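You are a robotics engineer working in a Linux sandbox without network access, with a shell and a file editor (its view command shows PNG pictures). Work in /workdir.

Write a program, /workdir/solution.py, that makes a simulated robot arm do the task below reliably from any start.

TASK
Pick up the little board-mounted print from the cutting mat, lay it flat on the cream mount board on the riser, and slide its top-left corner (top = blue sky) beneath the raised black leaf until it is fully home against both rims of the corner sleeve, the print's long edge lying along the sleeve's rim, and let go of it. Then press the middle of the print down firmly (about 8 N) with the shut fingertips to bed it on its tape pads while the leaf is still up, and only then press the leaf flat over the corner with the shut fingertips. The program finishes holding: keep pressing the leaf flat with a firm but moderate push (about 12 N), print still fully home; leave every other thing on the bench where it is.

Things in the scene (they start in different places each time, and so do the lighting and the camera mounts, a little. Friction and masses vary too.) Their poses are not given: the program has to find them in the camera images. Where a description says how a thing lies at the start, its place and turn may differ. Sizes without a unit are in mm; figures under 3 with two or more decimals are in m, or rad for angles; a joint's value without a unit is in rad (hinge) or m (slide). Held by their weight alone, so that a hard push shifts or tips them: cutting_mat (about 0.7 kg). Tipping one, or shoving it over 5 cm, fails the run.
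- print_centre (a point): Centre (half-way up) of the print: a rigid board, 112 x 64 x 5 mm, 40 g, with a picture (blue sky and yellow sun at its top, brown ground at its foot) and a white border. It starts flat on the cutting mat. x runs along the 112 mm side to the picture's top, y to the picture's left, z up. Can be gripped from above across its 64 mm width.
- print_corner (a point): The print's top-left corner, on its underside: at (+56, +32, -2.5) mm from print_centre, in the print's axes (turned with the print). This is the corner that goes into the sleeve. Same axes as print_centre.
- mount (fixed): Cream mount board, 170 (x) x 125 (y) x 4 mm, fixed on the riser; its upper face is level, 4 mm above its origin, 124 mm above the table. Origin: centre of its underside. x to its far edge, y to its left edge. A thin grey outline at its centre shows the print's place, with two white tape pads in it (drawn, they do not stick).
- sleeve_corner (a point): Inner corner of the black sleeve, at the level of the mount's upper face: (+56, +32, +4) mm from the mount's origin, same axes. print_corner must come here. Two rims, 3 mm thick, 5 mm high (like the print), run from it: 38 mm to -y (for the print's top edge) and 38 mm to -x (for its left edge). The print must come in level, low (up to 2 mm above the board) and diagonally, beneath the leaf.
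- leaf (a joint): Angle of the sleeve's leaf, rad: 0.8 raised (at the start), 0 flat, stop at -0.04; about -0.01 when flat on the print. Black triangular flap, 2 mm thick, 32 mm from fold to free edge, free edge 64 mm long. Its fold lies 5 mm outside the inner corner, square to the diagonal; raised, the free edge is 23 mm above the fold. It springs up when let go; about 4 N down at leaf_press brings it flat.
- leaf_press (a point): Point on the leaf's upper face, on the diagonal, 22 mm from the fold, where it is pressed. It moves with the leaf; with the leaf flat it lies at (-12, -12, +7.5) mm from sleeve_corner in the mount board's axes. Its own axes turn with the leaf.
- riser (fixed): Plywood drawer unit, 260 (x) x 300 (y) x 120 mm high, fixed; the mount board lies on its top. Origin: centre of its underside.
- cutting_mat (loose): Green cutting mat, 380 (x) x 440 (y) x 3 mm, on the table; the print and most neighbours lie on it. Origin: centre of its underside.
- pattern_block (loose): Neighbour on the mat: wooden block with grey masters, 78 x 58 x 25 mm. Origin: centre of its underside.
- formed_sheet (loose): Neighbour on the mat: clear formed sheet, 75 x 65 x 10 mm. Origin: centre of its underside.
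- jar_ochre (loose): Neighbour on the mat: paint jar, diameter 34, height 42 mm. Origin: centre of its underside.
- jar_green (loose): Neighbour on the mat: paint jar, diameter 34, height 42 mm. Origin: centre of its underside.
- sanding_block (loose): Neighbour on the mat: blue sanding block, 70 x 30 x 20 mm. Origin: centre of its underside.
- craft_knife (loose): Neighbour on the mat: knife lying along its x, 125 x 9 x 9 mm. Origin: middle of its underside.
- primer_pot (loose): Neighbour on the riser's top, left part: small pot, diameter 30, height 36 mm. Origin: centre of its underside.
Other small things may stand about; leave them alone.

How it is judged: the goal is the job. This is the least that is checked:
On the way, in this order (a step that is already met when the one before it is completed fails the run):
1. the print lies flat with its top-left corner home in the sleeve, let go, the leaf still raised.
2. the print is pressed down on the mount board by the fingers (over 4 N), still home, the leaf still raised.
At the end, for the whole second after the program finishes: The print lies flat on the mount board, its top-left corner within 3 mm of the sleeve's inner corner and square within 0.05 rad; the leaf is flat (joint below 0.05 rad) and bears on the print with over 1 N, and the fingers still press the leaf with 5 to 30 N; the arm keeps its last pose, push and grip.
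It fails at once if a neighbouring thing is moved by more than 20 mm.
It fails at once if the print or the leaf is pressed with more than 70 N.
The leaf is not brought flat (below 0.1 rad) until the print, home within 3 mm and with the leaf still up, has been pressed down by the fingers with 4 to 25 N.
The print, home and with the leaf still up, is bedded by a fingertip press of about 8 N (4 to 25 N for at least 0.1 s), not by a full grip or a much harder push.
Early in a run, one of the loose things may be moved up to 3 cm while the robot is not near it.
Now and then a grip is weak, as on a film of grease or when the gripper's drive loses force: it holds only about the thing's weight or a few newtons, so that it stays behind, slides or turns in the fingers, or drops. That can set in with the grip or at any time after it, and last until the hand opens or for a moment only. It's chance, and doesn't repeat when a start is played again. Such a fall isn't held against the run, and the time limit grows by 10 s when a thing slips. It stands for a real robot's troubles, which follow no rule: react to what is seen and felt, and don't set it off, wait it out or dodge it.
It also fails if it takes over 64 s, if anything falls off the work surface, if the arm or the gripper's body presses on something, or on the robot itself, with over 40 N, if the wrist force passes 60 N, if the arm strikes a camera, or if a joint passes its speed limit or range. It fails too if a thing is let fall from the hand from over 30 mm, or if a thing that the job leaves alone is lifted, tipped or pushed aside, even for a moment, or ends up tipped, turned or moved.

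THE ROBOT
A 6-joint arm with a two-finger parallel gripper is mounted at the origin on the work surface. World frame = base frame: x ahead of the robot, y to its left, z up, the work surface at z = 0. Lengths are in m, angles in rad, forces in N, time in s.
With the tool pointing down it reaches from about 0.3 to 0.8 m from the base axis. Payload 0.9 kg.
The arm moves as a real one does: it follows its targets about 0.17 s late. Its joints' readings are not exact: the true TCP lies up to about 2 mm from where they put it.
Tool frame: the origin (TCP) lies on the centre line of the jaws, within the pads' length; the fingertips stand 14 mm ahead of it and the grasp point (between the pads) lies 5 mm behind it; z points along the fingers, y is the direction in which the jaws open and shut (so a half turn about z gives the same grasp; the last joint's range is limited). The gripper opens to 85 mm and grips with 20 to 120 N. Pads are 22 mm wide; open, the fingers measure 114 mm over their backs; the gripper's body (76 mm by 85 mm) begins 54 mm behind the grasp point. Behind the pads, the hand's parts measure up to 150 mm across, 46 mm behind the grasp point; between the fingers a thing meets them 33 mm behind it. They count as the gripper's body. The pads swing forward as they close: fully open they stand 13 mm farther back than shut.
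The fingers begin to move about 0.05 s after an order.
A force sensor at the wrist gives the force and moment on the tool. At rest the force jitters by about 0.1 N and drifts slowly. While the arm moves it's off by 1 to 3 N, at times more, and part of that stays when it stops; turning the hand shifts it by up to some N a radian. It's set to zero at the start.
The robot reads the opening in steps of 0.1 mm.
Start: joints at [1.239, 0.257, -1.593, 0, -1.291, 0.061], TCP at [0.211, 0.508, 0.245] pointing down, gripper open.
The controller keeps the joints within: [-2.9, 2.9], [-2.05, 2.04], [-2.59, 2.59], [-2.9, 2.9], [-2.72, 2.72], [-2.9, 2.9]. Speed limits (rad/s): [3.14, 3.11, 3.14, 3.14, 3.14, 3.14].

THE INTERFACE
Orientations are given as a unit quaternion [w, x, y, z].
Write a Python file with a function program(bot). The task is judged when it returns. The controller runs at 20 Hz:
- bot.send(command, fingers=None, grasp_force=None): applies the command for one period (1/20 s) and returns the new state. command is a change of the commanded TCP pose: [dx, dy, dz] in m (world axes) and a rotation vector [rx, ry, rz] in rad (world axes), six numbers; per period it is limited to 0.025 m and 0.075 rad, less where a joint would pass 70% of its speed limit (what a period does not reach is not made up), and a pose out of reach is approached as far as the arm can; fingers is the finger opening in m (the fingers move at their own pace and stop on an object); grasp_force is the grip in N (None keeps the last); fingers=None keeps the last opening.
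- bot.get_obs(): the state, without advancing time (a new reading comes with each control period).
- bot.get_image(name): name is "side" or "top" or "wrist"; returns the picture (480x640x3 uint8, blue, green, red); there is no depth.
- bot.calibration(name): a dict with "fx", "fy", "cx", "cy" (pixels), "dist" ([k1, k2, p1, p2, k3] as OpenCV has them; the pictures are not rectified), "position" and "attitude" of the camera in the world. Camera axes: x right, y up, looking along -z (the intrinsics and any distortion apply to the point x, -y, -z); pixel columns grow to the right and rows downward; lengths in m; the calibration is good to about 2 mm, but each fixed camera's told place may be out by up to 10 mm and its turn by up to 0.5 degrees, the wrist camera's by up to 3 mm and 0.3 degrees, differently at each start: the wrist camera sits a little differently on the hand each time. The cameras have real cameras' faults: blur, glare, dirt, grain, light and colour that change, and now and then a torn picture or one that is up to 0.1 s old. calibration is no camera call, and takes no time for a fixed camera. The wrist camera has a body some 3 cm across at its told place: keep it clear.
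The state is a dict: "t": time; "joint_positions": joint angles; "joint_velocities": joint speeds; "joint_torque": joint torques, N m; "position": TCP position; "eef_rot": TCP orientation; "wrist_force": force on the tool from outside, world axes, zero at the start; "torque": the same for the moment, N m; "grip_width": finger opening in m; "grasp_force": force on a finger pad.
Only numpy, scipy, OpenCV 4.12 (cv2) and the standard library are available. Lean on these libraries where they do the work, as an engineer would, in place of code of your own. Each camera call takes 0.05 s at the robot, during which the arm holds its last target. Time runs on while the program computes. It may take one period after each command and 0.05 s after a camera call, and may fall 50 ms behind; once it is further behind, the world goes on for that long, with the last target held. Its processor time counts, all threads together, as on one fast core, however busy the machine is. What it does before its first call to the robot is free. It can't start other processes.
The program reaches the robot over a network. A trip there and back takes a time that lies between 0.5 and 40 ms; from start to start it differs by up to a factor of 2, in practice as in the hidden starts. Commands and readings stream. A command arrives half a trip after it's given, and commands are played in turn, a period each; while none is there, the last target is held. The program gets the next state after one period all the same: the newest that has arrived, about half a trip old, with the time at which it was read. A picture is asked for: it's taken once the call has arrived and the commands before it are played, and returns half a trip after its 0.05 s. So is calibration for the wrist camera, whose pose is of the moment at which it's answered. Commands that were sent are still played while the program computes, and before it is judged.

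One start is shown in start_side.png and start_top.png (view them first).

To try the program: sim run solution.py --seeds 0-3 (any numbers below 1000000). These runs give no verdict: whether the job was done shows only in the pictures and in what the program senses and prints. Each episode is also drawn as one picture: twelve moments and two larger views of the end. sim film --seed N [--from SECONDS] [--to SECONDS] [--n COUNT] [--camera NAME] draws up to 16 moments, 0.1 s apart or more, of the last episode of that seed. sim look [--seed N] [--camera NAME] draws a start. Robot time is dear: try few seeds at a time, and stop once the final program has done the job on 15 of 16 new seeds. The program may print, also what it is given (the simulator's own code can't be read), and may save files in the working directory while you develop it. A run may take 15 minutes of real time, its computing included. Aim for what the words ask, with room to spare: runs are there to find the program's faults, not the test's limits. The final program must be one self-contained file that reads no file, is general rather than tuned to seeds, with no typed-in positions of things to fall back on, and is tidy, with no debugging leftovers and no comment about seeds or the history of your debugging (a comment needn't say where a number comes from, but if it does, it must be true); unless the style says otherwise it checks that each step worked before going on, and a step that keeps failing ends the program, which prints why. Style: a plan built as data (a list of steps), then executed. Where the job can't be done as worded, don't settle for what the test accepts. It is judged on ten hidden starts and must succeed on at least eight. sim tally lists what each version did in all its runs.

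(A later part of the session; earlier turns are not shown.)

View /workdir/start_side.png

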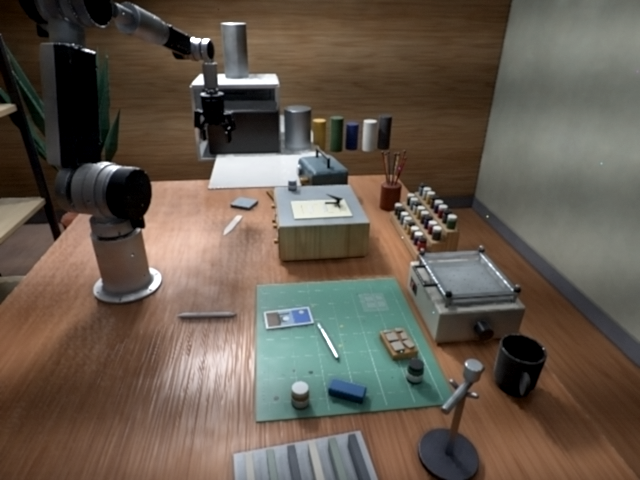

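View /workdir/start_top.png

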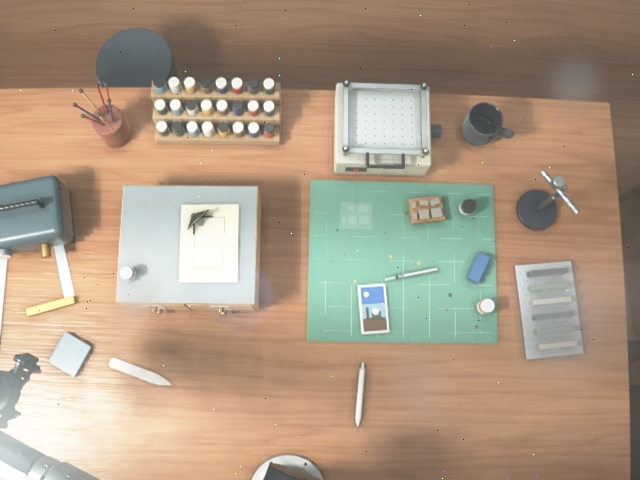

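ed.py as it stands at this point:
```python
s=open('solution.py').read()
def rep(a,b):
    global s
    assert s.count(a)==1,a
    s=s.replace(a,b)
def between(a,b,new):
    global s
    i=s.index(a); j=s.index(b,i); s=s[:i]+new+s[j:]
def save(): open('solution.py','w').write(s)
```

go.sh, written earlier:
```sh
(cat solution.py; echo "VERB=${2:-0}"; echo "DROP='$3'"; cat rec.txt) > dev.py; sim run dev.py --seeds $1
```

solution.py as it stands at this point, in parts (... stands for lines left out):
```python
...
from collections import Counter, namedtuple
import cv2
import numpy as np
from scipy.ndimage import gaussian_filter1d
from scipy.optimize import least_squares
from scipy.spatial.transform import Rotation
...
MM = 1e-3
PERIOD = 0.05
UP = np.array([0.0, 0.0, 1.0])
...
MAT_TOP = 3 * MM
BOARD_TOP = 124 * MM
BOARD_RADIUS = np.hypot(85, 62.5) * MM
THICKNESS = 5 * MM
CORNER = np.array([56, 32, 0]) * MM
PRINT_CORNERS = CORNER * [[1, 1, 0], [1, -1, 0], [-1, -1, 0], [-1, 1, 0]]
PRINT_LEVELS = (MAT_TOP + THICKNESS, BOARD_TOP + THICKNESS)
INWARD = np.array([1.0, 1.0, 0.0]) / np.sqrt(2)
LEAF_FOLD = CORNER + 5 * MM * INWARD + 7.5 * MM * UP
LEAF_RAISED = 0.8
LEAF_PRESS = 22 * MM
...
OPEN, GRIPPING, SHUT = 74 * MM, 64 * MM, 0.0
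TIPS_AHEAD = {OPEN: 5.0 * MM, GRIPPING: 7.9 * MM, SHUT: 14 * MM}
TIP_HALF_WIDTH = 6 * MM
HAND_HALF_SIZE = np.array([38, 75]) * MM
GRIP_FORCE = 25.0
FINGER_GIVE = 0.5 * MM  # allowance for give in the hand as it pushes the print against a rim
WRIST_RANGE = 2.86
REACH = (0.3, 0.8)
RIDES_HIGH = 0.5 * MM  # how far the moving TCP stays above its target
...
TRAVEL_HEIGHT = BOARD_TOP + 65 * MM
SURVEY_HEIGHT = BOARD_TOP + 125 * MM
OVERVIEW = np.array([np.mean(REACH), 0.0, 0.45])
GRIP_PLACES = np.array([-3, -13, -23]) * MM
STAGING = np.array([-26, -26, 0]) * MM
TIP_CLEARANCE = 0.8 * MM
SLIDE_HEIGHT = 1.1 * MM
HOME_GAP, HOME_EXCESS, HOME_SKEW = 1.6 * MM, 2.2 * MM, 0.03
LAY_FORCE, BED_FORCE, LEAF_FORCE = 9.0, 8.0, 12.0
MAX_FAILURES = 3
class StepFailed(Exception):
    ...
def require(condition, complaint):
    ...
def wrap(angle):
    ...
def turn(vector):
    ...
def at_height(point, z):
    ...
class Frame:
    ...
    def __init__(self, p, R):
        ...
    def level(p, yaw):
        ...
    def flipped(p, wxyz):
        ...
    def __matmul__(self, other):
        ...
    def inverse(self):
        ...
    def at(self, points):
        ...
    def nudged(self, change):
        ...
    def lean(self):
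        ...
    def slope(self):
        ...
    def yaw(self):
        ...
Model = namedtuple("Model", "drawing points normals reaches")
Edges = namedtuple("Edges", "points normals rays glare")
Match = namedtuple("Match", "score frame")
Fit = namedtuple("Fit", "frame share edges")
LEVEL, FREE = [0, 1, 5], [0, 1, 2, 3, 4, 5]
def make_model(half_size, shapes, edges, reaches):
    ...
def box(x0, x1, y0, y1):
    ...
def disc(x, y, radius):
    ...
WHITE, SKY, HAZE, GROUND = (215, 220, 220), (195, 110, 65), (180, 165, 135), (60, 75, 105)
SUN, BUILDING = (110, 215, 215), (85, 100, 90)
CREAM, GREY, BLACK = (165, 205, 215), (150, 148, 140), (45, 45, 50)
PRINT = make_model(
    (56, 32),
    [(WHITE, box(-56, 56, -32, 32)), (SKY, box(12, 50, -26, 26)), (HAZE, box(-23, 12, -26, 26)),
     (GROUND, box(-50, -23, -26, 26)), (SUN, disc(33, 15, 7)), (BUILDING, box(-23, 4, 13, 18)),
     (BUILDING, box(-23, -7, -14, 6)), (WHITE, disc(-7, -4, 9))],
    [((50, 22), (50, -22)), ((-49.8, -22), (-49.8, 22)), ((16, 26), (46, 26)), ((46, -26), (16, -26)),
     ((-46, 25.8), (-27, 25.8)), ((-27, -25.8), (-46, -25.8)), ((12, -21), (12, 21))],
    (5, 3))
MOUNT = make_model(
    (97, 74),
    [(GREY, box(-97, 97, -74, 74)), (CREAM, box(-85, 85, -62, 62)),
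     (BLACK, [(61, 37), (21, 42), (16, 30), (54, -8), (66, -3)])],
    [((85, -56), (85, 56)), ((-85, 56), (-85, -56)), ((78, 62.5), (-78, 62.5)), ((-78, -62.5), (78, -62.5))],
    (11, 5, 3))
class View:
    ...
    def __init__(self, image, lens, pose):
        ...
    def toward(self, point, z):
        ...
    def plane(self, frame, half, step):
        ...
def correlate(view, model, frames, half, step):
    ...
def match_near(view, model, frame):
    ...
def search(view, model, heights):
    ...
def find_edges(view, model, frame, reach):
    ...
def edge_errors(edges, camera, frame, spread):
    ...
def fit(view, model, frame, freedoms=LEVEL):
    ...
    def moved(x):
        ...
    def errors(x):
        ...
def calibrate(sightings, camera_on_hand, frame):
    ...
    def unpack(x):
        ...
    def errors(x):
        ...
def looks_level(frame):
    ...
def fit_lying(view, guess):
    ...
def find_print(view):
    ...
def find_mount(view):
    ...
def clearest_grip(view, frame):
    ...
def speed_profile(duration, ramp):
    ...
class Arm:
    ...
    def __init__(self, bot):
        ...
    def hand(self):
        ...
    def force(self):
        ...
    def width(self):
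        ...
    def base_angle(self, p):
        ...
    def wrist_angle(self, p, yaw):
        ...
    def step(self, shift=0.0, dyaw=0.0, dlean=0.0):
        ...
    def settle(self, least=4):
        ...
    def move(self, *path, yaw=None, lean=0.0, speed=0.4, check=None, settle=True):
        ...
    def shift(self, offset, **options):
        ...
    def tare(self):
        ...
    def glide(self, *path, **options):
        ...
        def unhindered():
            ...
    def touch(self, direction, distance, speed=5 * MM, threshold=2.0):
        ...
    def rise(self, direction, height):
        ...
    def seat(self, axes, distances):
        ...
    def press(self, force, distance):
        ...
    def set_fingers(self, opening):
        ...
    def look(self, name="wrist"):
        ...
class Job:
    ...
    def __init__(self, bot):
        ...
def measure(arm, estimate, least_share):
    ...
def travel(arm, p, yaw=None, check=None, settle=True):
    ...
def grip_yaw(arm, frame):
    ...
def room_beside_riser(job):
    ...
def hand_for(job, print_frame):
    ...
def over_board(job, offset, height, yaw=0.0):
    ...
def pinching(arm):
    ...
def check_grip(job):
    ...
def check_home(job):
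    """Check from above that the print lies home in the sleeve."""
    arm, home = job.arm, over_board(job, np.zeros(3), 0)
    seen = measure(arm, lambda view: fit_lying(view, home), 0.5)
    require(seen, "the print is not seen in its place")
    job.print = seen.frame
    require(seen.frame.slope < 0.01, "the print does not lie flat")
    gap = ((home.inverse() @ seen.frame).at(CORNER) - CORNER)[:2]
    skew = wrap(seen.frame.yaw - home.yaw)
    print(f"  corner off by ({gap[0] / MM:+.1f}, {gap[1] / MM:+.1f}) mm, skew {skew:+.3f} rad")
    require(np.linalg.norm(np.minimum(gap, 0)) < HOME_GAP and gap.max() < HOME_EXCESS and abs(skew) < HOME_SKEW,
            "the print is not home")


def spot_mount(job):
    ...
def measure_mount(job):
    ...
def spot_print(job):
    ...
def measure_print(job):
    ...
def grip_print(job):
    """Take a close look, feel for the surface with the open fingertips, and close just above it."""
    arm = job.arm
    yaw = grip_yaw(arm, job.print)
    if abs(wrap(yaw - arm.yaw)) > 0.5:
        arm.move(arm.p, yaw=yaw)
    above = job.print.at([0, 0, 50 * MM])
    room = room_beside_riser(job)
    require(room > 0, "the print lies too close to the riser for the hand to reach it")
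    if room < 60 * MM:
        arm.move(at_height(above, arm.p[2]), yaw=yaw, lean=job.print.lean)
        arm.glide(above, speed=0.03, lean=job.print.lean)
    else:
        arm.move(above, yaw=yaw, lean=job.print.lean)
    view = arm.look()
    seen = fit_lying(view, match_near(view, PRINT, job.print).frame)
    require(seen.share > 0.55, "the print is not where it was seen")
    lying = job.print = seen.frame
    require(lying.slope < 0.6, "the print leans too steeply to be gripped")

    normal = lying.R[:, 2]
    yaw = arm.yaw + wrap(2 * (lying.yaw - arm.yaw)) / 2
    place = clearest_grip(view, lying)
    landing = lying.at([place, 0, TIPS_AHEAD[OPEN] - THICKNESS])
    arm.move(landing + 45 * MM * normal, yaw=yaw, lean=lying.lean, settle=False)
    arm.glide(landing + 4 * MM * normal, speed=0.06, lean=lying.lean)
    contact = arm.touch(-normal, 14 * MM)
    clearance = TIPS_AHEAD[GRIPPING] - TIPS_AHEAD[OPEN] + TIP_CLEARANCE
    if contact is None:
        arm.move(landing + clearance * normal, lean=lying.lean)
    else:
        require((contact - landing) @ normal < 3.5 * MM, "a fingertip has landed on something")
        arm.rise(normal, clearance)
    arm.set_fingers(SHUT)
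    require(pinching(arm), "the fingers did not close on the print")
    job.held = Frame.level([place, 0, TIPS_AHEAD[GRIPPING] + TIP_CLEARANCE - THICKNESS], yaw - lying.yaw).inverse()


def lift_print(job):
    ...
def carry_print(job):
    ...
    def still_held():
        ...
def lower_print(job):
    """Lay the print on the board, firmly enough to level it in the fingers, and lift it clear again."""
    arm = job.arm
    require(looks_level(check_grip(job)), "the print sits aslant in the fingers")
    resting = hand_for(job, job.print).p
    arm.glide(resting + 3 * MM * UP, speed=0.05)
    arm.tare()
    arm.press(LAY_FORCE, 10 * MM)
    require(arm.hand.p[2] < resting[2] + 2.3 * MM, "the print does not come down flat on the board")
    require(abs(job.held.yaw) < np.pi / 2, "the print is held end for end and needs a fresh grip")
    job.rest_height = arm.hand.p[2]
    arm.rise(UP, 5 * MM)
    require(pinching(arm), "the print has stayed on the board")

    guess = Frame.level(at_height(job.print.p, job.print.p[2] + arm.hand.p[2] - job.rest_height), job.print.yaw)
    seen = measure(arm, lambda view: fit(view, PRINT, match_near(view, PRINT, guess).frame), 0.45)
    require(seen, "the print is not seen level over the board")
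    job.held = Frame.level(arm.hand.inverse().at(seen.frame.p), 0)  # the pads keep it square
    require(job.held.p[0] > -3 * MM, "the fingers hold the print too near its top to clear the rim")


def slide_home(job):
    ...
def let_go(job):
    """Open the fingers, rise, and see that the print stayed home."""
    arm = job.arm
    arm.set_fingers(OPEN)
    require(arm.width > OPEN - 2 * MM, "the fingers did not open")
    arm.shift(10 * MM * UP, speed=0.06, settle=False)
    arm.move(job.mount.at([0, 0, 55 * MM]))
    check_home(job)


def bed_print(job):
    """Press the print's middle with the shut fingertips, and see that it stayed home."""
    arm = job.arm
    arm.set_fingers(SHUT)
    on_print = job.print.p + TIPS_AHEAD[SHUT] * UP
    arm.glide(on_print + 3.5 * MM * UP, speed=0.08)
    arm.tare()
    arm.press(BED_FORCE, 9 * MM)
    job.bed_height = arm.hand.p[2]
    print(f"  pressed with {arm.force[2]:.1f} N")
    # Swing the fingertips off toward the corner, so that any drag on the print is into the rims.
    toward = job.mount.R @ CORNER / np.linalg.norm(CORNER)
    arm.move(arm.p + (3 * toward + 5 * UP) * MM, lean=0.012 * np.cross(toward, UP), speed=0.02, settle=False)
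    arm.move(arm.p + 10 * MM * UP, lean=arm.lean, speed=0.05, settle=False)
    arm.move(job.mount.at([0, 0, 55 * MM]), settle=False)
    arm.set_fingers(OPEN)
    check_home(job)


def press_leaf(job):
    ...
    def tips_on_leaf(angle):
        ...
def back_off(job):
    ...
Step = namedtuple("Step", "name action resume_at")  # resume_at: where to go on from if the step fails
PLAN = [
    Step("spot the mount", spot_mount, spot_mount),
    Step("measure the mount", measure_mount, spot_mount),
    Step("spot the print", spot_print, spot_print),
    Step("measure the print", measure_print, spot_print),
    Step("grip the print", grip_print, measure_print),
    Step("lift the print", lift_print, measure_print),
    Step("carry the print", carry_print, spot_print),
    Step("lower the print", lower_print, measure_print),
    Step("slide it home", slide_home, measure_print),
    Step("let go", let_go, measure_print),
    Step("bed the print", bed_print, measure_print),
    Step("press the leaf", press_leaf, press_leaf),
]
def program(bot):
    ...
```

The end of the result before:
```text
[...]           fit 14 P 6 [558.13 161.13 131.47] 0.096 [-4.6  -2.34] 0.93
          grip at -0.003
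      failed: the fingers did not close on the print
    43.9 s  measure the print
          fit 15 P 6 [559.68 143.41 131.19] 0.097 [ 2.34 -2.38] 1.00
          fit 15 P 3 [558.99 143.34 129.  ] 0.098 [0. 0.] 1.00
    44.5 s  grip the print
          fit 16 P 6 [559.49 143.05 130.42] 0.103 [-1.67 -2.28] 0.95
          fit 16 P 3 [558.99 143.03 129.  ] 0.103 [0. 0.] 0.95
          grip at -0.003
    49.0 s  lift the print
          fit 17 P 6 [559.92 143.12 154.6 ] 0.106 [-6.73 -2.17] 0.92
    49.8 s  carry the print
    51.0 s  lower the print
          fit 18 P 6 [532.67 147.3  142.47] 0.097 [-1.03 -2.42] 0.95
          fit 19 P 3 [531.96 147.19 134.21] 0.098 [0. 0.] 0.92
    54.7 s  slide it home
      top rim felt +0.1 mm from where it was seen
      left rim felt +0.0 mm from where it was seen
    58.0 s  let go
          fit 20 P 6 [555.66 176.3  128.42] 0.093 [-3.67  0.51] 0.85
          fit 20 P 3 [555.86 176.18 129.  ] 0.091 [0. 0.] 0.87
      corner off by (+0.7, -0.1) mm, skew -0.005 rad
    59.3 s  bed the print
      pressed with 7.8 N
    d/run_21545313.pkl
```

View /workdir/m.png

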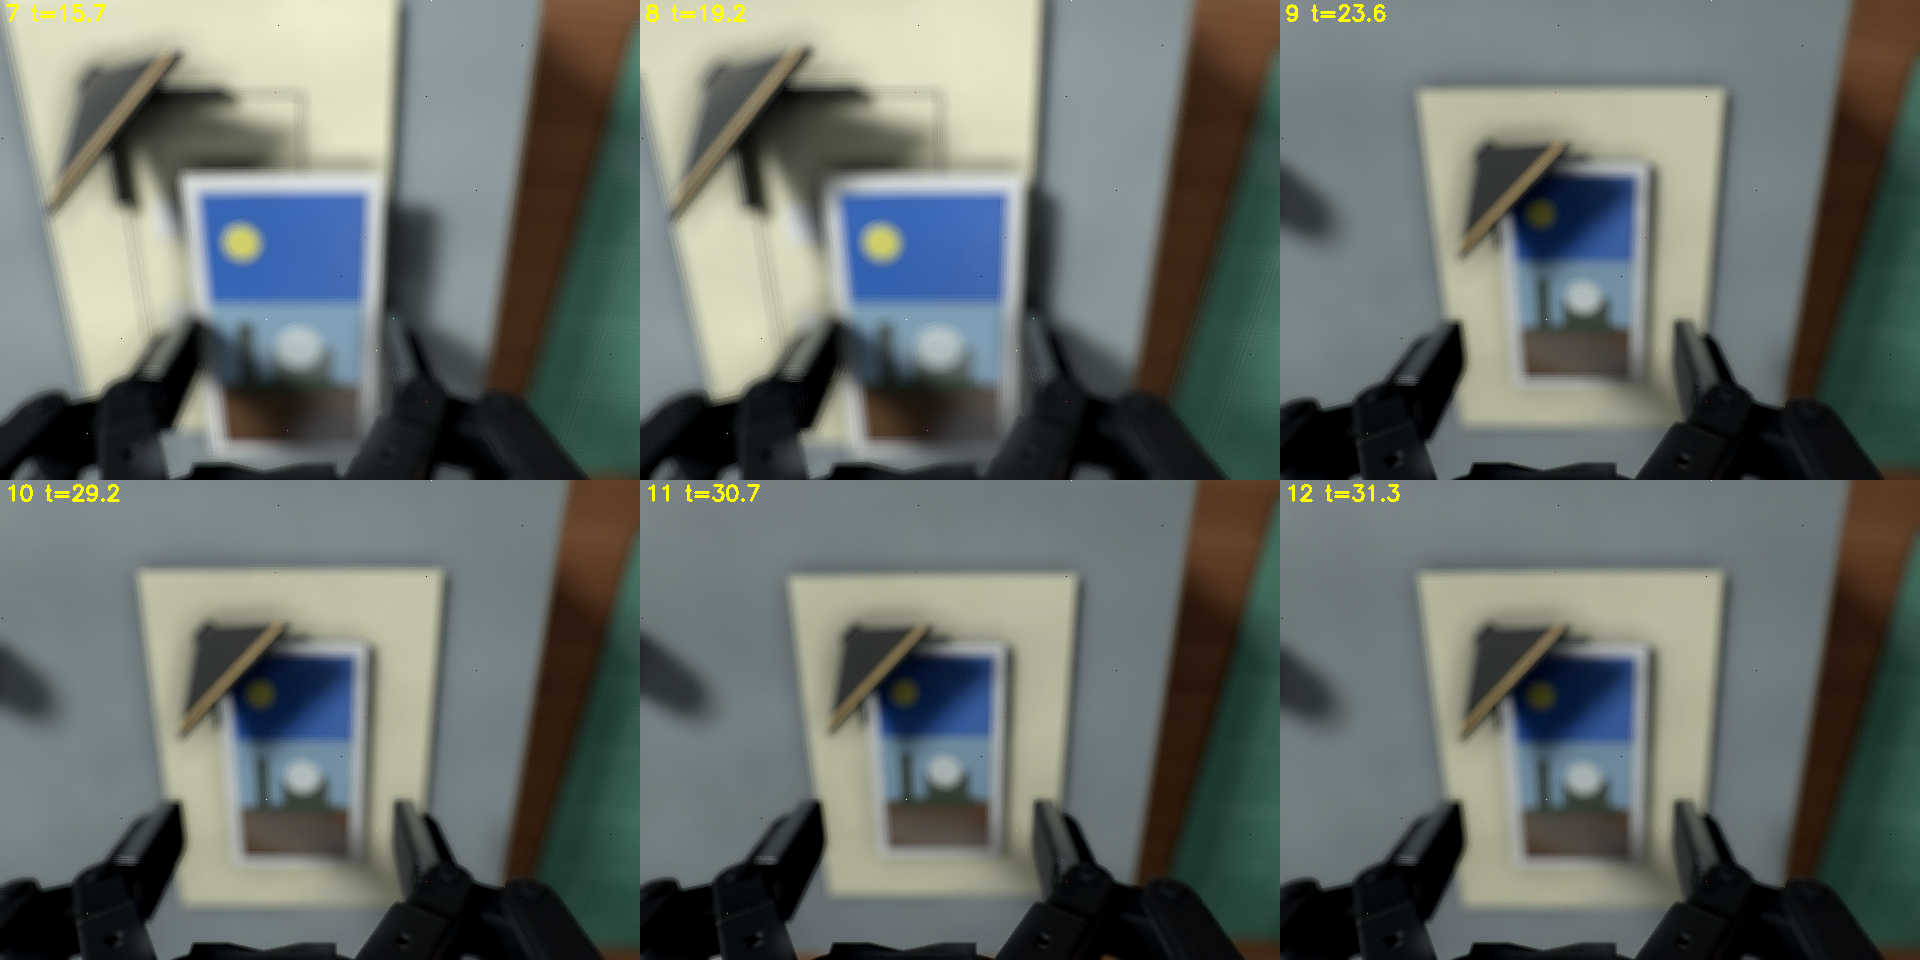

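```bash
cd /workdir; python3 - <<'E'
from ed import *
rep('lambda view: fit_lying(view, home), 0.5','lambda view: fit(view, PRINT, home), 0.5')
rep('''    require(seen.frame.slope < 0.01, "the print does not lie flat")
''','')
rep('''    seen = fit_lying(view, match_near(view, PRINT, job.print).frame)
    require(seen.share > 0.55,''','''    guess = match_near(view, PRINT, job.print).frame
    # Shadows can fake a tilt in one picture, so lean the hand only if both looks show one.
    seen = fit(view, PRINT, guess) if guess.slope < 0.01 else fit_lying(view, guess)
    require(seen.share > 0.5,''')
rep('''    require(looks_level(check_grip(job)), "the print sits aslant in the fingers")
''','''    allowance = 2.3 * MM if looks_level(check_grip(job)) else 1.2 * MM
''')
rep('resting[2] + 2.3 * MM','resting[2] + allowance')
rep('''    arm.set_fingers(OPEN)
    check_home(job)
''','''    arm.set_fingers(OPEN)
    board = job.rest_height - TIPS_AHEAD[GRIPPING] - TIP_CLEARANCE
    require(job.bed_height - TIPS_AHEAD[SHUT] < board + THICKNESS + 1.8 * MM, "the print does not lie flat")
    check_home(job)
''')
rep('and see that it stayed home."""\n    arm = job.arm\n    arm.set_fingers(SHUT)','and check that it lies flat and home."""\n    arm = job.arm\n    arm.set_fingers(SHUT)')
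save()
E
python3 -m pyflakes solution.py; awk 'length>120' solution.py; F='^ +[0-9.]+ s  (spot|measure|grip|lift|carry|lower|slide|let|bed|press)|printed|drawn'; sim run solution.py --seeds 114 | grep -v -E "$F"; sh go.sh 9 0 'y>.02' | grep -v -E "$F"
```

```text
seed 114: ran (36.17 s, 0.63 s of it while the program computed)
  peaks (forces smoothed over 0.04 s; joint_speed as a share of its limit): {'wrist_N': 12.98, 'joint_speed': 0.4}
      top rim felt -0.6 mm from where it was seen
      left rim felt -0.4 mm from where it was seen
      corner off by (+0.7, -0.1) mm, skew -0.004 rad
      pressed with 8.0 N
      corner off by (+0.8, -0.0) mm, skew -0.006 rad
      holding with 11.5 N, -0.4 mm from a flat leaf's height
    34.8 s  done: holding the leaf flat
1 run
seed 9: ran (53.5 s, 1.51 s of it while the program computed)
  peaks (forces smoothed over 0.04 s; joint_speed as a share of its limit): {'wrist_N': 13.18, 'joint_speed': 0.42}
      failed: the wrist camera does not make out the mount board
          cal [-0.35  2.34  0.39] [ 0.06  0.09 -0.02] [566.31 190.77 124.  ] 0.410
          grip at -0.003
          INJECTED DROP 19.9 [0.54 0.03 0.19]
      failed: the print has dropped
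          grip at -0.023
      top rim felt -0.5 mm from where it was seen
      left rim felt +0.2 mm from where it was seen
      corner off by (+0.6, -0.6) mm, skew -0.012 rad
      pressed with 7.6 N
      corner off by (+0.6, -0.5) mm, skew -0.013 rad
      holding with 11.5 N, -0.4 mm from a flat leaf's height
    52.2 s  done: holding the leaf flat
    d/run_21555340.pkl
1 run
```

```bash
cd /workdir; F='^ +[0-9.]+ s  (spot|measure|grip|lift|carry|lower|slide|let|bed|press)|printed|drawn'; sim run solution.py --seeds 200-207 > f1.txt; grep -v -E "$F" f1.txt
```

```text
seed 200: ran (37.63 s, 0.72 s of it while the program computed)
  peaks (forces smoothed over 0.04 s; joint_speed as a share of its limit): {'wrist_N': 13.61, 'joint_speed': 0.52}
      top rim felt -0.4 mm from where it was seen
      left rim felt -0.3 mm from where it was seen
      corner off by (+1.0, -0.5) mm, skew -0.009 rad
      pressed with 8.3 N
      corner off by (+1.1, -0.4) mm, skew -0.009 rad
      holding with 11.5 N, -0.4 mm from a flat leaf's height
    36.3 s  done: holding the leaf flat
seed 201: ran (54.71 s, 0.84 s of it while the program computed)
  peaks (forces smoothed over 0.04 s; joint_speed as a share of its limit): {'wrist_N': 13.62, 'joint_speed': 0.41}
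      top rim not felt +3.0 mm from where it was seen
      left rim felt +1.4 mm from where it was seen
      corner off by (+0.5, -3.4) mm, skew -0.063 rad
      failed: the print is not home
      top rim felt +0.2 mm from where it was seen
      left rim felt -0.8 mm from where it was seen
      corner off by (+0.2, -0.5) mm, skew -0.006 rad
      pressed with 8.2 N
      corner off by (+0.3, -0.4) mm, skew -0.005 rad
      holding with 11.3 N, -0.4 mm from a flat leaf's height
    53.4 s  done: holding the leaf flat
seed 202: ran (79.28 s, 1.1 s of it while the program computed)
  peaks (forces smoothed over 0.04 s; joint_speed as a share of its limit): {'wrist_N': 49.97, 'joint_speed': 0.41}
      failed: the print is held end for end and needs a fresh grip
      failed: the print does not come down flat on the board
      top rim not felt +3.2 mm from where it was seen
      left rim felt +0.5 mm from where it was seen
      corner off by (+0.5, -2.0) mm, skew -0.038 rad
      failed: the print is not home
      top rim felt +0.0 mm from where it was seen
      left rim felt -0.5 mm from where it was seen
      corner off by (+0.5, -0.6) mm, skew -0.013 rad
      pressed with 7.7 N
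      corner off by (+0.6, -0.3) mm, skew -0.011 rad
      holding with 12.5 N, -0.4 mm from a flat leaf's height
    78.0 s  done: holding the leaf flat
seed 203: ran (51.62 s, 0.83 s of it while the program computed)
  peaks (forces smoothed over 0.04 s; joint_speed as a share of its limit): {'wrist_N': 14.98, 'joint_speed': 0.42}
      failed: the print is held end for end and needs a fresh grip
      top rim felt +0.9 mm from where it was seen
      left rim felt -0.3 mm from where it was seen
      corner off by (-0.1, -0.3) mm, skew -0.008 rad
      pressed with 8.0 N
      corner off by (+0.1, -0.2) mm, skew -0.007 rad
      holding with 11.5 N, -0.3 mm from a flat leaf's height
    50.3 s  done: holding the leaf flat
seed 204: ran (37.39 s, 0.7 s of it while the program computed)
  peaks (forces smoothed over 0.04 s; joint_speed as a share of its limit): {'wrist_N': 14.35, 'joint_speed': 0.54}
      top rim felt +0.4 mm from where it was seen
      left rim felt -0.0 mm from where it was seen
      corner off by (+0.2, -0.3) mm, skew -0.005 rad
      pressed with 8.4 N
      corner off by (+0.3, -0.1) mm, skew -0.004 rad
      holding with 13.0 N, -0.4 mm from a flat leaf's height
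    36.1 s  done: holding the leaf flat
seed 205: ran (37.16 s, 0.74 s of it while the program computed)
  peaks (forces smoothed over 0.04 s; joint_speed as a share of its limit): {'wrist_N': 13.72, 'joint_speed': 0.41}
      top rim felt -0.1 mm from where it was seen
      left rim felt +0.2 mm from where it was seen
      corner off by (+0.6, -0.4) mm, skew -0.003 rad
      pressed with 8.1 N
      corner off by (+0.2, +0.0) mm, skew -0.002 rad
      holding with 11.7 N, -0.4 mm from a flat leaf's height
    35.8 s  done: holding the leaf flat
seed 206: ran (47.01 s, 0.88 s of it while the program computed)
  peaks (forces smoothed over 0.04 s; joint_speed as a share of its limit): {'wrist_N': 13.11, 'joint_speed': 0.4}
      failed: the print does not come down flat on the board
      top rim felt +0.4 mm from where it was seen
      left rim felt -0.1 mm from where it was seen
      corner off by (+0.5, -0.4) mm, skew -0.007 rad
      pressed with 7.7 N
      corner off by (+0.5, -0.3) mm, skew -0.007 rad
      holding with 11.8 N, -0.4 mm from a flat leaf's height
    45.7 s  done: holding the leaf flat
seed 207: ran (37.53 s, 0.72 s of it while the program computed)
  peaks (forces smoothed over 0.04 s; joint_speed as a share of its limit): {'wrist_N': 13.01, 'joint_speed': 0.42}
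      top rim felt +0.1 mm from where it was seen
      left rim felt +0.0 mm from where it was seen
      corner off by (+0.3, -0.1) mm, skew -0.003 rad
      pressed with 7.9 N
      corner off by (+0.5, -0.1) mm, skew -0.004 rad
      holding with 11.6 N, -0.4 mm from a flat leaf's height
    36.2 s  done: holding the leaf flat
8 run
```

```bash
cd /workdir; sed -n '/^seed 202: /,/^seed 203: /p' f1.txt; sed -n '/^seed 206: /,/^seed 207: /p' f1.txt | head -20; sh go.sh 202 1 | tee o.txt | grep -v -e 'P 3' -e ' M 3' | head -60
```

```text
seed 202: ran (79.28 s, 1.1 s of it while the program computed)
  peaks (forces smoothed over 0.04 s; joint_speed as a share of its limit): {'wrist_N': 49.97, 'joint_speed': 0.41}
  printed:
     0.0 s  spot the mount
     0.1 s  measure the mount
     4.2 s  spot the print
     4.3 s  measure the print
     7.0 s  grip the print
    12.0 s  lift the print
    12.8 s  carry the print
    16.9 s  lower the print
      failed: the print is held end for end and needs a fresh grip
    20.9 s  measure the print
    24.0 s  grip the print
    28.6 s  lift the print
    29.4 s  carry the print
    30.5 s  lower the print
      failed: the print does not come down flat on the board
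    34.7 s  measure the print
    35.4 s  grip the print
    40.1 s  lift the print
    40.9 s  carry the print
    41.6 s  lower the print
    45.5 s  slide it home
      top rim not felt +3.2 mm from where it was seen
      left rim felt +0.5 mm from where it was seen
    49.4 s  let go
      corner off by (+0.5, -2.0) mm, skew -0.038 rad
      failed: the print is not home
    51.3 s  measure the print
    52.1 s  grip the print
    56.4 s  lift the print
    57.9 s  carry the print
    58.7 s  lower the print
    62.1 s  slide it home
      top rim felt +0.0 mm from where it was seen
      left rim felt -0.5 mm from where it was seen
    65.5 s  let go
      corner off by (+0.5, -0.6) mm, skew -0.013 rad
    66.9 s  bed the print
      pressed with 7.7 N
      corner off by (+0.6, -0.3) mm, skew -0.011 rad
    72.5 s  press the leaf
      holding with 12.5 N, -0.4 mm from a flat leaf's height
    78.0 s  done: holding the leaf flat
seed 203: ran (51.62 s, 0.83 s of it while the program computed)
seed 206: ran (47.01 s, 0.88 s of it while the program computed)
  peaks (forces smoothed over 0.04 s; joint_speed as a share of its limit): {'wrist_N': 13.11, 'joint_speed': 0.4}
  printed:
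     0.0 s  spot the mount
     0.1 s  measure the mount
     4.2 s  spot the print
     4.4 s  measure the print
     7.0 s  grip the print
    12.4 s  lift the print
    13.2 s  carry the print
    15.9 s  lower the print
      failed: the print does not come down flat on the board
    19.2 s  measure the print
    20.1 s  grip the print
    24.6 s  lift the print
    25.4 s  carry the print
    26.2 s  lower the print
    29.8 s  slide it home
      top rim felt +0.4 mm from where it was seen
      left rim felt -0.1 mm from where it was seen
seed 202: ran (50.28 s, 0.8 s of it while the program computed)
  peaks (forces smoothed over 0.04 s; joint_speed as a share of its limit): {'wrist_N': 14.06, 'joint_speed': 0.41}
  printed:
     0.0 s  spot the mount
     0.1 s  measure the mount
          cal [ 1.63 -0.93  0.42] [-0.08  0.06  0.  ] [528.66 182.36 124.  ] 0.316
     4.2 s  spot the print
     4.3 s  measure the print
          fit 4 P 6 [ 532.66 -284.02    7.99] 2.515 [-1.01  0.24] 1.00
     7.0 s  grip the print
          grip at -0.003
    11.9 s  lift the print
          fit 6 P 6 [ 535.22 -285.56   36.07] 2.510 [-2.68 -4.31] 0.97
    12.7 s  carry the print
    16.9 s  lower the print
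          fit 7 P 6 [510.88 150.35 142.88] 0.015 [-0.39  2.85] 0.79
      failed: the print is held end for end and needs a fresh grip
    20.5 s  measure the print
          fit 8 P 6 [514.   149.48 131.38] 0.011 [ 0.87 -2.31] 1.00
    23.6 s  grip the print
          grip at -0.003
    28.1 s  lift the print
          fit 10 P 6 [515.42 149.24 156.09] 0.007 [ 0.59 -3.45] 0.85
    28.8 s  carry the print
    29.9 s  lower the print
          fit 11 P 6 [513.89 150.3  144.26] 0.314 [ 1.62 -3.9 ] 0.98
    33.4 s  slide it home
      top rim felt +0.2 mm from where it was seen
      left rim felt -0.0 mm from where it was seen
    36.6 s  let go
      corner off by (+0.3, -0.5) mm, skew -0.010 rad
    37.9 s  bed the print
      pressed with 8.1 N
      corner off by (+0.4, -0.4) mm, skew -0.011 rad
    43.6 s  press the leaf
      holding with 12.6 N, -0.4 mm from a flat leaf's height
    49.0 s  done: holding the leaf flat
    d/run_21573674.pkl
seed 202 drawn, picture: /workdir/pics/film_58_202.png
1 run
```

```bash
cd /workdir; python3 - <<'E'
from ed import *
rep('''    arm.glide(resting + 3 * MM * UP, speed=0.05)
''','''    arm.glide(resting + 3 * MM * UP, speed=0.014)  # slowly: the print may have slid down in the fingers
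''')
rep('''    arm.move(landing + 45 * MM * normal, yaw=yaw, lean=lying.lean, settle=False)
    arm.glide(landing + 4 * MM * normal, speed=0.06, lean=lying.lean)''','''    arm.move(landing + 45 * MM * normal, yaw=yaw, lean=lying.lean, settle=False)
    arm.glide(landing + 4 * MM * normal, speed=0.045, lean=lying.lean)''')
save()
E
F='^ +[0-9.]+ s  (spot|measure|grip|lift|carry|lower|slide|let|bed|press)|printed|drawn'; sim run solution.py --seeds 300-307 > f1.txt; grep -v -E "$F" f1.txt | grep -v 'rim felt'
```

```text
seed 300: ran (51.2 s, 0.84 s of it while the program computed)
  peaks (forces smoothed over 0.04 s; joint_speed as a share of its limit): {'wrist_N': 13.32, 'joint_speed': 0.41}
      failed: the print is held end for end and needs a fresh grip
      corner off by (+0.0, -0.4) mm, skew -0.007 rad
      pressed with 7.7 N
      corner off by (+0.1, -0.4) mm, skew -0.006 rad
      holding with 11.6 N, -0.4 mm from a flat leaf's height
    49.9 s  done: holding the leaf flat
seed 301: ran (37.42 s, 0.71 s of it while the program computed)
  peaks (forces smoothed over 0.04 s; joint_speed as a share of its limit): {'wrist_N': 13.45, 'joint_speed': 0.39}
      corner off by (+0.3, -0.1) mm, skew -0.001 rad
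      pressed with 8.0 N
      corner off by (+0.3, -0.0) mm, skew -0.002 rad
      holding with 11.7 N, -0.4 mm from a flat leaf's height
    36.1 s  done: holding the leaf flat
seed 302: ran (37.04 s, 0.72 s of it while the program computed)
  peaks (forces smoothed over 0.04 s; joint_speed as a share of its limit): {'wrist_N': 13.18, 'joint_speed': 0.4}
      corner off by (+0.2, -0.4) mm, skew -0.004 rad
      pressed with 8.1 N
      corner off by (+0.3, -0.3) mm, skew -0.005 rad
      holding with 11.7 N, -0.4 mm from a flat leaf's height
    35.7 s  done: holding the leaf flat
seed 303: ran (38.74 s, 0.7 s of it while the program computed)
  peaks (forces smoothed over 0.04 s; joint_speed as a share of its limit): {'wrist_N': 13.66, 'joint_speed': 0.41}
      corner off by (+0.2, -0.4) mm, skew -0.004 rad
      pressed with 8.2 N
      corner off by (+0.4, -0.4) mm, skew -0.008 rad
      holding with 11.8 N, -0.4 mm from a flat leaf's height
    37.4 s  done: holding the leaf flat
seed 304: ran (37.82 s, 0.72 s of it while the program computed)
  peaks (forces smoothed over 0.04 s; joint_speed as a share of its limit): {'wrist_N': 13.69, 'joint_speed': 0.41}
      corner off by (+0.3, -0.8) mm, skew -0.004 rad
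      pressed with 7.7 N
      corner off by (+0.4, -0.8) mm, skew -0.006 rad
      holding with 11.9 N, -0.3 mm from a flat leaf's height
    36.5 s  done: holding the leaf flat
seed 305: ran (37.05 s, 0.71 s of it while the program computed)
  peaks (forces smoothed over 0.04 s; joint_speed as a share of its limit): {'wrist_N': 13.61, 'joint_speed': 0.49}
      corner off by (+0.3, -0.5) mm, skew -0.007 rad
      pressed with 8.1 N
      corner off by (+0.4, -0.4) mm, skew -0.007 rad
      holding with 11.9 N, -0.4 mm from a flat leaf's height
    35.7 s  done: holding the leaf flat
seed 306: ran (36.72 s, 0.76 s of it while the program computed)
  peaks (forces smoothed over 0.04 s; joint_speed as a share of its limit): {'wrist_N': 13.78, 'joint_speed': 0.41}
      corner off by (+0.3, -0.4) mm, skew -0.002 rad
      pressed with 8.2 N
      corner off by (+0.4, -0.2) mm, skew -0.002 rad
      holding with 11.8 N, -0.4 mm from a flat leaf's height
    35.4 s  done: holding the leaf flat
seed 307: ran (37.73 s, 0.8 s of it while the program computed)
  peaks (forces smoothed over 0.04 s; joint_speed as a share of its limit): {'wrist_N': 13.26, 'joint_speed': 0.41}
      corner off by (+0.3, -0.5) mm, skew -0.012 rad
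      pressed with 7.9 N
      corner off by (+0.3, -0.6) mm, skew -0.014 rad
      holding with 11.5 N, -0.4 mm from a flat leaf's height
    36.4 s  done: holding the leaf flat
8 run
```

```bash
cd /workdir; F='^ +[0-9.]+ s  (spot|measure|grip|lift|carry|lower|slide|let|bed|press)|printed|drawn'; sim run solution.py --seeds 308-315 > f2.txt; grep -v -E "$F" f2.txt | grep -v 'rim felt'; python3 -c "
import cv2,numpy as np,glob
I=[]
for s in range(300,316):
    im=cv2.imread(glob.glob(f'pics/film_*_{s}.png')[0])[675:]
    a=cv2.resize(im[60:450,60:600],(340,245)); b=cv2.resize(im[130:330,700:1120],(515,245)); t=np.hstack([a,b]); cv2.putText(t,str(s),(5,22),0,.8,(0,255,255),2); I.append(t)
cv2.imwrite('m.png',np.vstack([np.hstack(I[i:i+2]) for i in range(0,16,2)]))"; sim tally | tail -8; sed -n 1,60p solution.py
```

View /workdir/m.png

```text
seed 308: ran (36.93 s, 0.72 s of it while the program computed)
  peaks (forces smoothed over 0.04 s; joint_speed as a share of its limit): {'wrist_N': 13.91, 'joint_speed': 0.41}
      corner off by (+0.5, -0.1) mm, skew -0.003 rad
      pressed with 8.1 N
      corner off by (+0.5, -0.0) mm, skew -0.007 rad
      holding with 12.7 N, -0.4 mm from a flat leaf's height
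    35.6 s  done: holding the leaf flat
seed 309: ran (57.0 s, 0.88 s of it while the program computed)
  peaks (forces smoothed over 0.04 s; joint_speed as a share of its limit): {'wrist_N': 14.77, 'joint_speed': 0.6}
      top rim not felt +3.1 mm from where it was seen
      corner off by (+0.3, -3.8) mm, skew -0.069 rad
      failed: the print is not home
      corner off by (-0.0, -0.2) mm, skew -0.005 rad
      pressed with 8.5 N
      corner off by (+0.1, -0.1) mm, skew -0.004 rad
      holding with 12.8 N, -0.4 mm from a flat leaf's height
    55.7 s  done: holding the leaf flat
seed 310: ran (46.13 s, 0.84 s of it while the program computed)
  peaks (forces smoothed over 0.04 s; joint_speed as a share of its limit): {'wrist_N': 13.45, 'joint_speed': 0.57}
      failed: the print has slipped from the fingers
      corner off by (+0.4, -0.5) mm, skew -0.004 rad
      pressed with 8.4 N
      corner off by (+0.3, -0.6) mm, skew -0.007 rad
      holding with 11.4 N, -0.4 mm from a flat leaf's height
    44.8 s  done: holding the leaf flat
seed 311: ran (37.12 s, 0.72 s of it while the program computed)
  peaks (forces smoothed over 0.04 s; joint_speed as a share of its limit): {'wrist_N': 14.44, 'joint_speed': 0.4}
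      corner off by (+0.8, -0.2) mm, skew -0.007 rad
      pressed with 8.1 N
      corner off by (+0.7, -0.0) mm, skew -0.006 rad
      holding with 12.8 N, -0.4 mm from a flat leaf's height
    35.8 s  done: holding the leaf flat
seed 312: ran (36.68 s, 0.71 s of it while the program computed)
  peaks (forces smoothed over 0.04 s; joint_speed as a share of its limit): {'wrist_N': 13.32, 'joint_speed': 0.51}
      corner off by (+0.5, -0.6) mm, skew -0.008 rad
      pressed with 8.1 N
      corner off by (+0.7, -0.6) mm, skew -0.008 rad
      holding with 11.6 N, -0.4 mm from a flat leaf's height
    35.4 s  done: holding the leaf flat
seed 313: ran (36.62 s, 0.68 s of it while the program computed)
  peaks (forces smoothed over 0.04 s; joint_speed as a share of its limit): {'wrist_N': 13.51, 'joint_speed': 0.41}
      corner off by (+0.2, -0.3) mm, skew -0.010 rad
      pressed with 8.2 N
      corner off by (+0.2, -0.2) mm, skew -0.009 rad
      holding with 11.6 N, -0.4 mm from a flat leaf's height
    35.3 s  done: holding the leaf flat
seed 314: ran (36.86 s, 0.7 s of it while the program computed)
  peaks (forces smoothed over 0.04 s; joint_speed as a share of its limit): {'wrist_N': 13.45, 'joint_speed': 0.41}
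      corner off by (+1.3, +0.0) mm, skew +0.001 rad
      pressed with 7.9 N
      corner off by (+1.2, +0.4) mm, skew +0.003 rad
      holding with 11.7 N, -0.4 mm from a flat leaf's height
    35.5 s  done: holding the leaf flat
seed 315: ran (38.0 s, 0.73 s of it while the program computed)
  peaks (forces smoothed over 0.04 s; joint_speed as a share of its limit): {'wrist_N': 13.34, 'joint_speed': 0.4}
      corner off by (+0.4, -0.3) mm, skew -0.004 rad
      pressed with 8.0 N
      corner off by (+0.5, -0.3) mm, skew -0.008 rad
      holding with 11.3 N, -0.4 mm from a flat leaf's height
    36.7 s  done: holding the leaf flat
8 run
version 19, dev.py: 1 runs, on seeds 12; peak wrist force 7 N, highest fall 119 mm, largest shift of a thing to be left alone 0 mm
version 20, dev.py: 1 runs, on seeds 9; peak wrist force 13 N, highest fall 32 mm, largest shift of a thing to be left alone 0 mm
version 21, solution.py: 16 runs, on seeds 100-115; peak wrist force 16 N, highest fall 0 mm, largest shift of a thing to be left alone 0 mm
version 22, dev.py: 1 runs, on seeds 114; peak wrist force 23 N, highest fall 0 mm, largest shift of a thing to be left alone 0 mm
version 23, solution.py: 9 runs, on seeds 114,200-207; peak wrist force 50 N, highest fall 0 mm, largest shift of a thing to be left alone 0 mm
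version 24, dev.py: 1 runs, on seeds 9; peak wrist force 13 N, highest fall 47 mm, largest shift of a thing to be left alone 0 mm
version 25, dev.py: 1 runs, on seeds 202; peak wrist force 14 N, highest fall 0 mm, largest shift of a thing to be left alone 0 mm
version 26, solution.py as it stands: 16 runs, on seeds 300-315; peak wrist force 15 N, highest fall 0 mm, largest shift of a thing to be left alone 0 mm
"""Seat a small print in a corner sleeve, bed it down, and hold the sleeve's leaf flat.

The top camera says roughly where things are, the wrist camera measures them, and
touch settles heights and the last millimetre. PLAN, at the end, lists the steps.
"""
from collections import Counter, namedtuple

import cv2
import numpy as np
from scipy.ndimage import gaussian_filter1d
from scipy.optimize import least_squares
from scipy.spatial.transform import Rotation

cv2.setNumThreads(1)

MM = 1e-3
PERIOD = 0.05
UP = np.array([0.0, 0.0, 1.0])

# The things. The mount's and the print's frames sit at the centres of their upper faces.
MAT_TOP = 3 * MM
BOARD_TOP = 124 * MM
BOARD_RADIUS = np.hypot(85, 62.5) * MM
THICKNESS = 5 * MM
CORNER = np.array([56, 32, 0]) * MM
PRINT_CORNERS = CORNER * [[1, 1, 0], [1, -1, 0], [-1, -1, 0], [-1, 1, 0]]
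PRINT_LEVELS = (MAT_TOP + THICKNESS, BOARD_TOP + THICKNESS)
INWARD = np.array([1.0, 1.0, 0.0]) / np.sqrt(2)
LEAF_FOLD = CORNER + 5 * MM * INWARD + 7.5 * MM * UP
LEAF_RAISED = 0.8
LEAF_PRESS = 22 * MM

# The hand.
OPEN, GRIPPING, SHUT = 74 * MM, 64 * MM, 0.0
TIPS_AHEAD = {OPEN: 5.0 * MM, GRIPPING: 7.9 * MM, SHUT: 14 * MM}
TIP_HALF_WIDTH = 6 * MM
HAND_HALF_SIZE = np.array([38, 75]) * MM
GRIP_FORCE = 25.0
FINGER_GIVE = 0.5 * MM  # allowance for give in the hand as it pushes the print against a rim
WRIST_RANGE = 2.86
REACH = (0.3, 0.8)
RIDES_HIGH = 0.5 * MM  # how far the moving TCP stays above its target

# The way the job is done.
TRAVEL_HEIGHT = BOARD_TOP + 65 * MM
SURVEY_HEIGHT = BOARD_TOP + 125 * MM
OVERVIEW = np.array([np.mean(REACH), 0.0, 0.45])
GRIP_PLACES = np.array([-3, -13, -23]) * MM
STAGING = np.array([-26, -26, 0]) * MM
TIP_CLEARANCE = 0.8 * MM
SLIDE_HEIGHT = 1.1 * MM
HOME_GAP, HOME_EXCESS, HOME_SKEW = 1.6 * MM, 2.2 * MM, 0.03
LAY_FORCE, BED_FORCE, LEAF_FORCE = 9.0, 8.0, 12.0
MAX_FAILURES = 3


class StepFailed(Exception):
    pass
```

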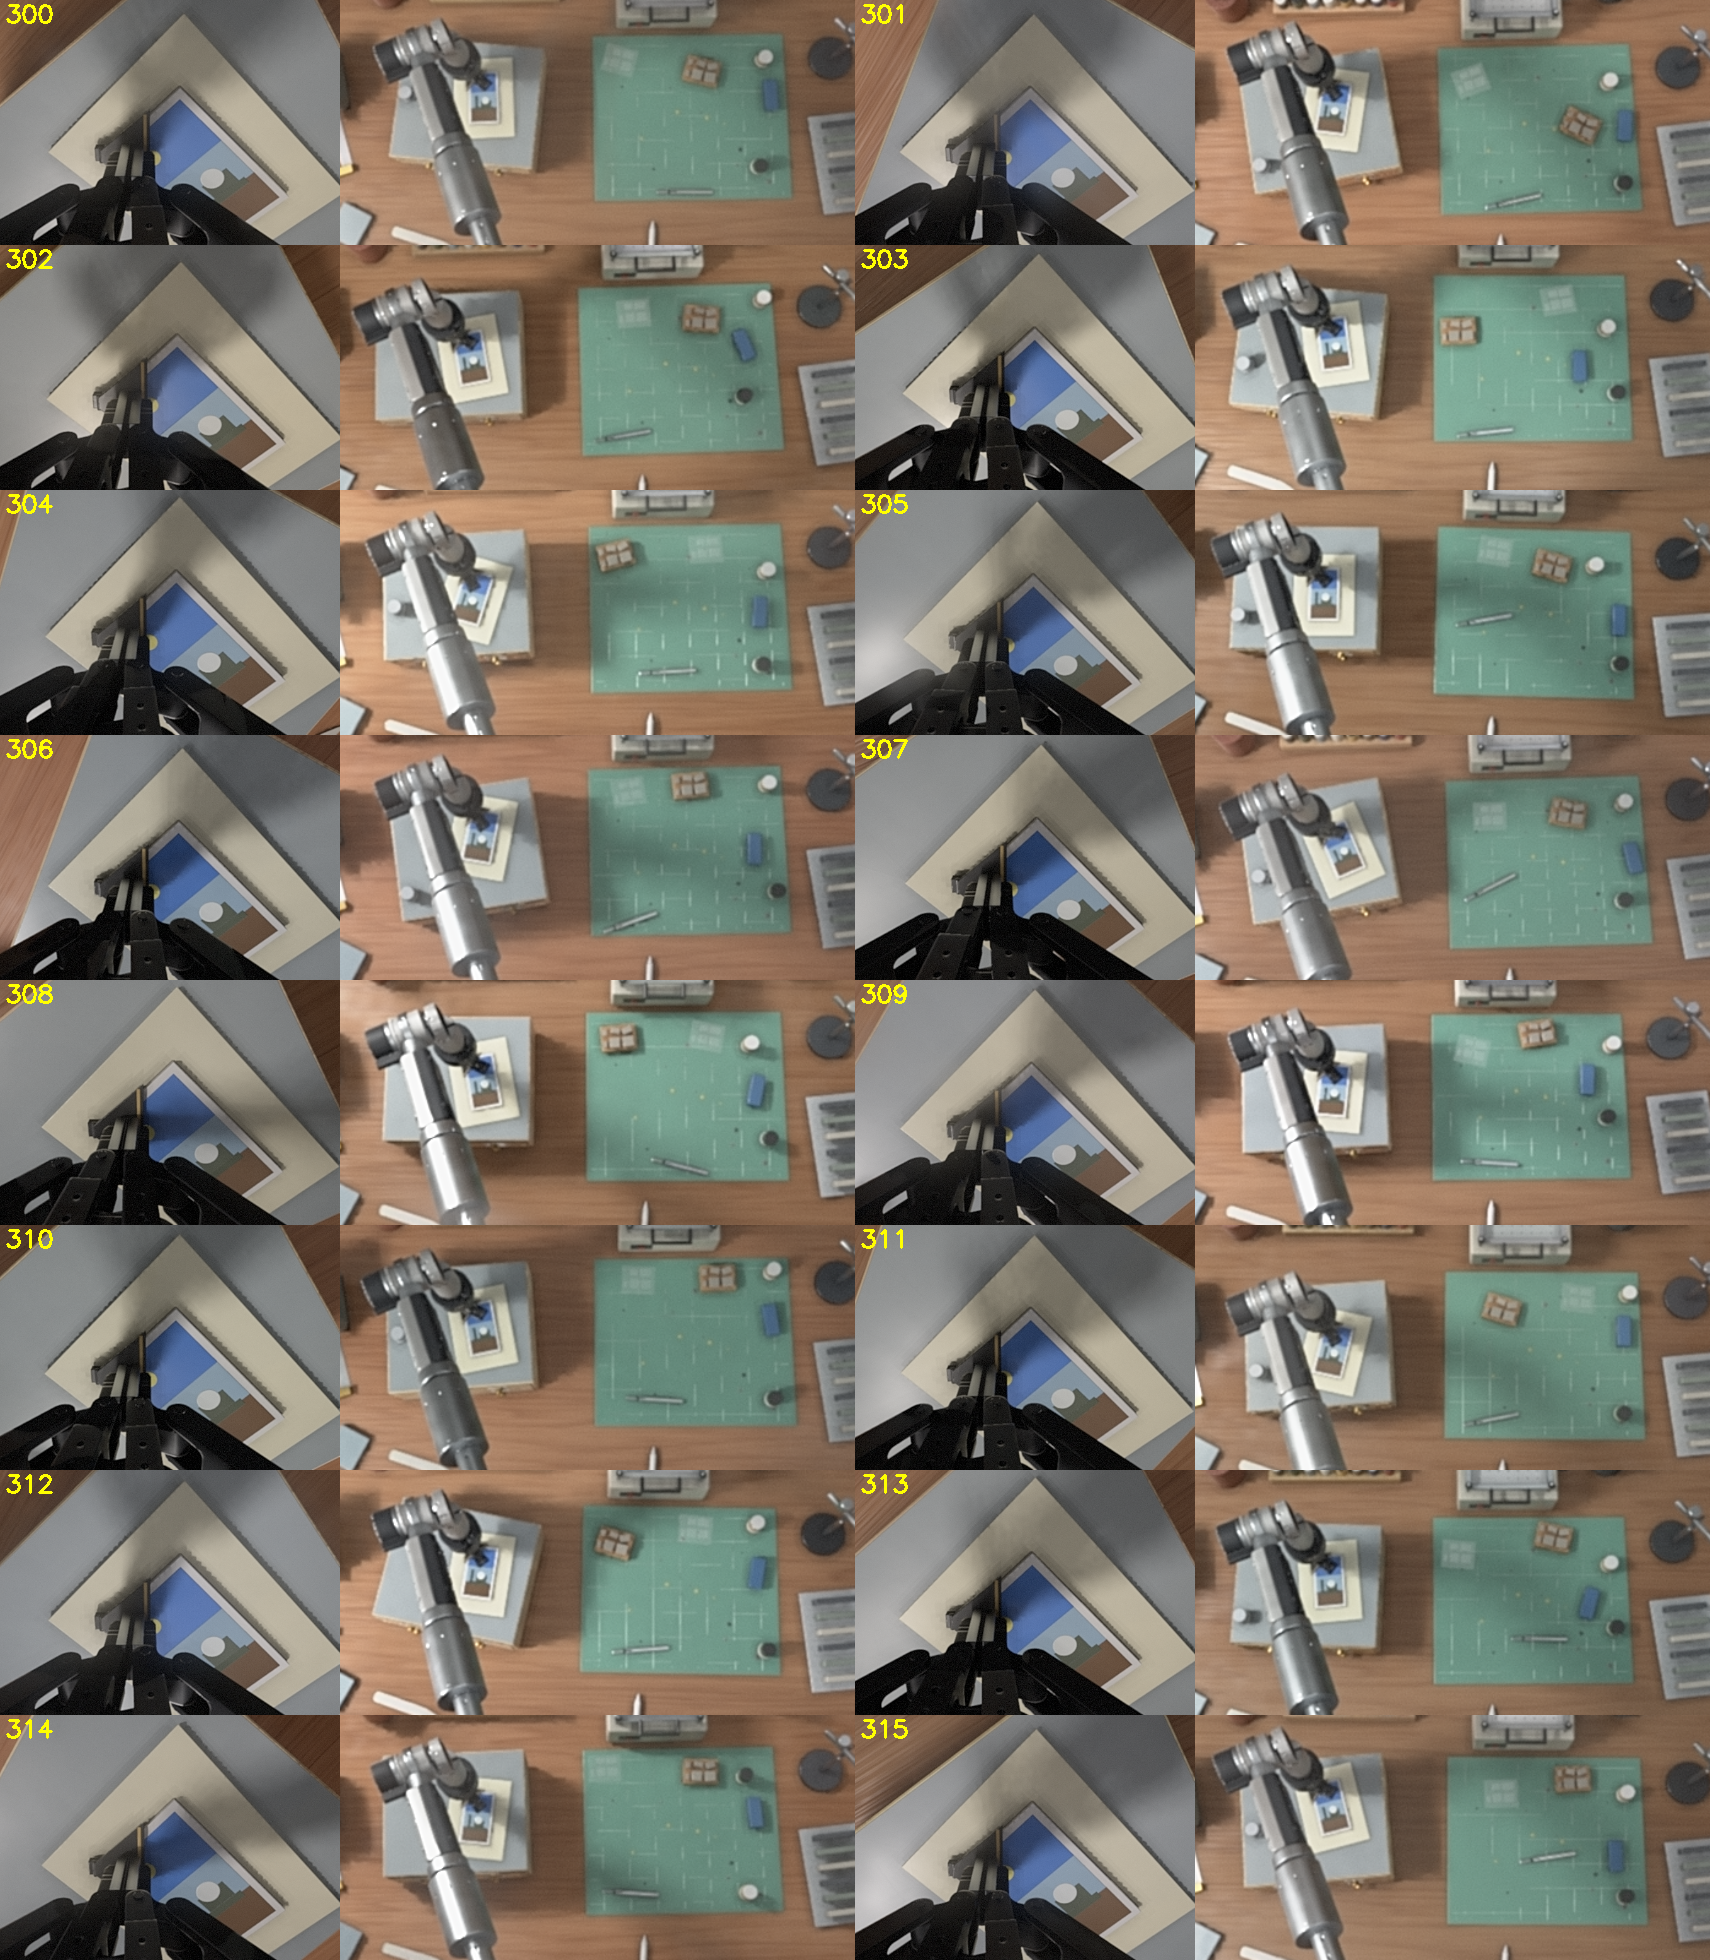

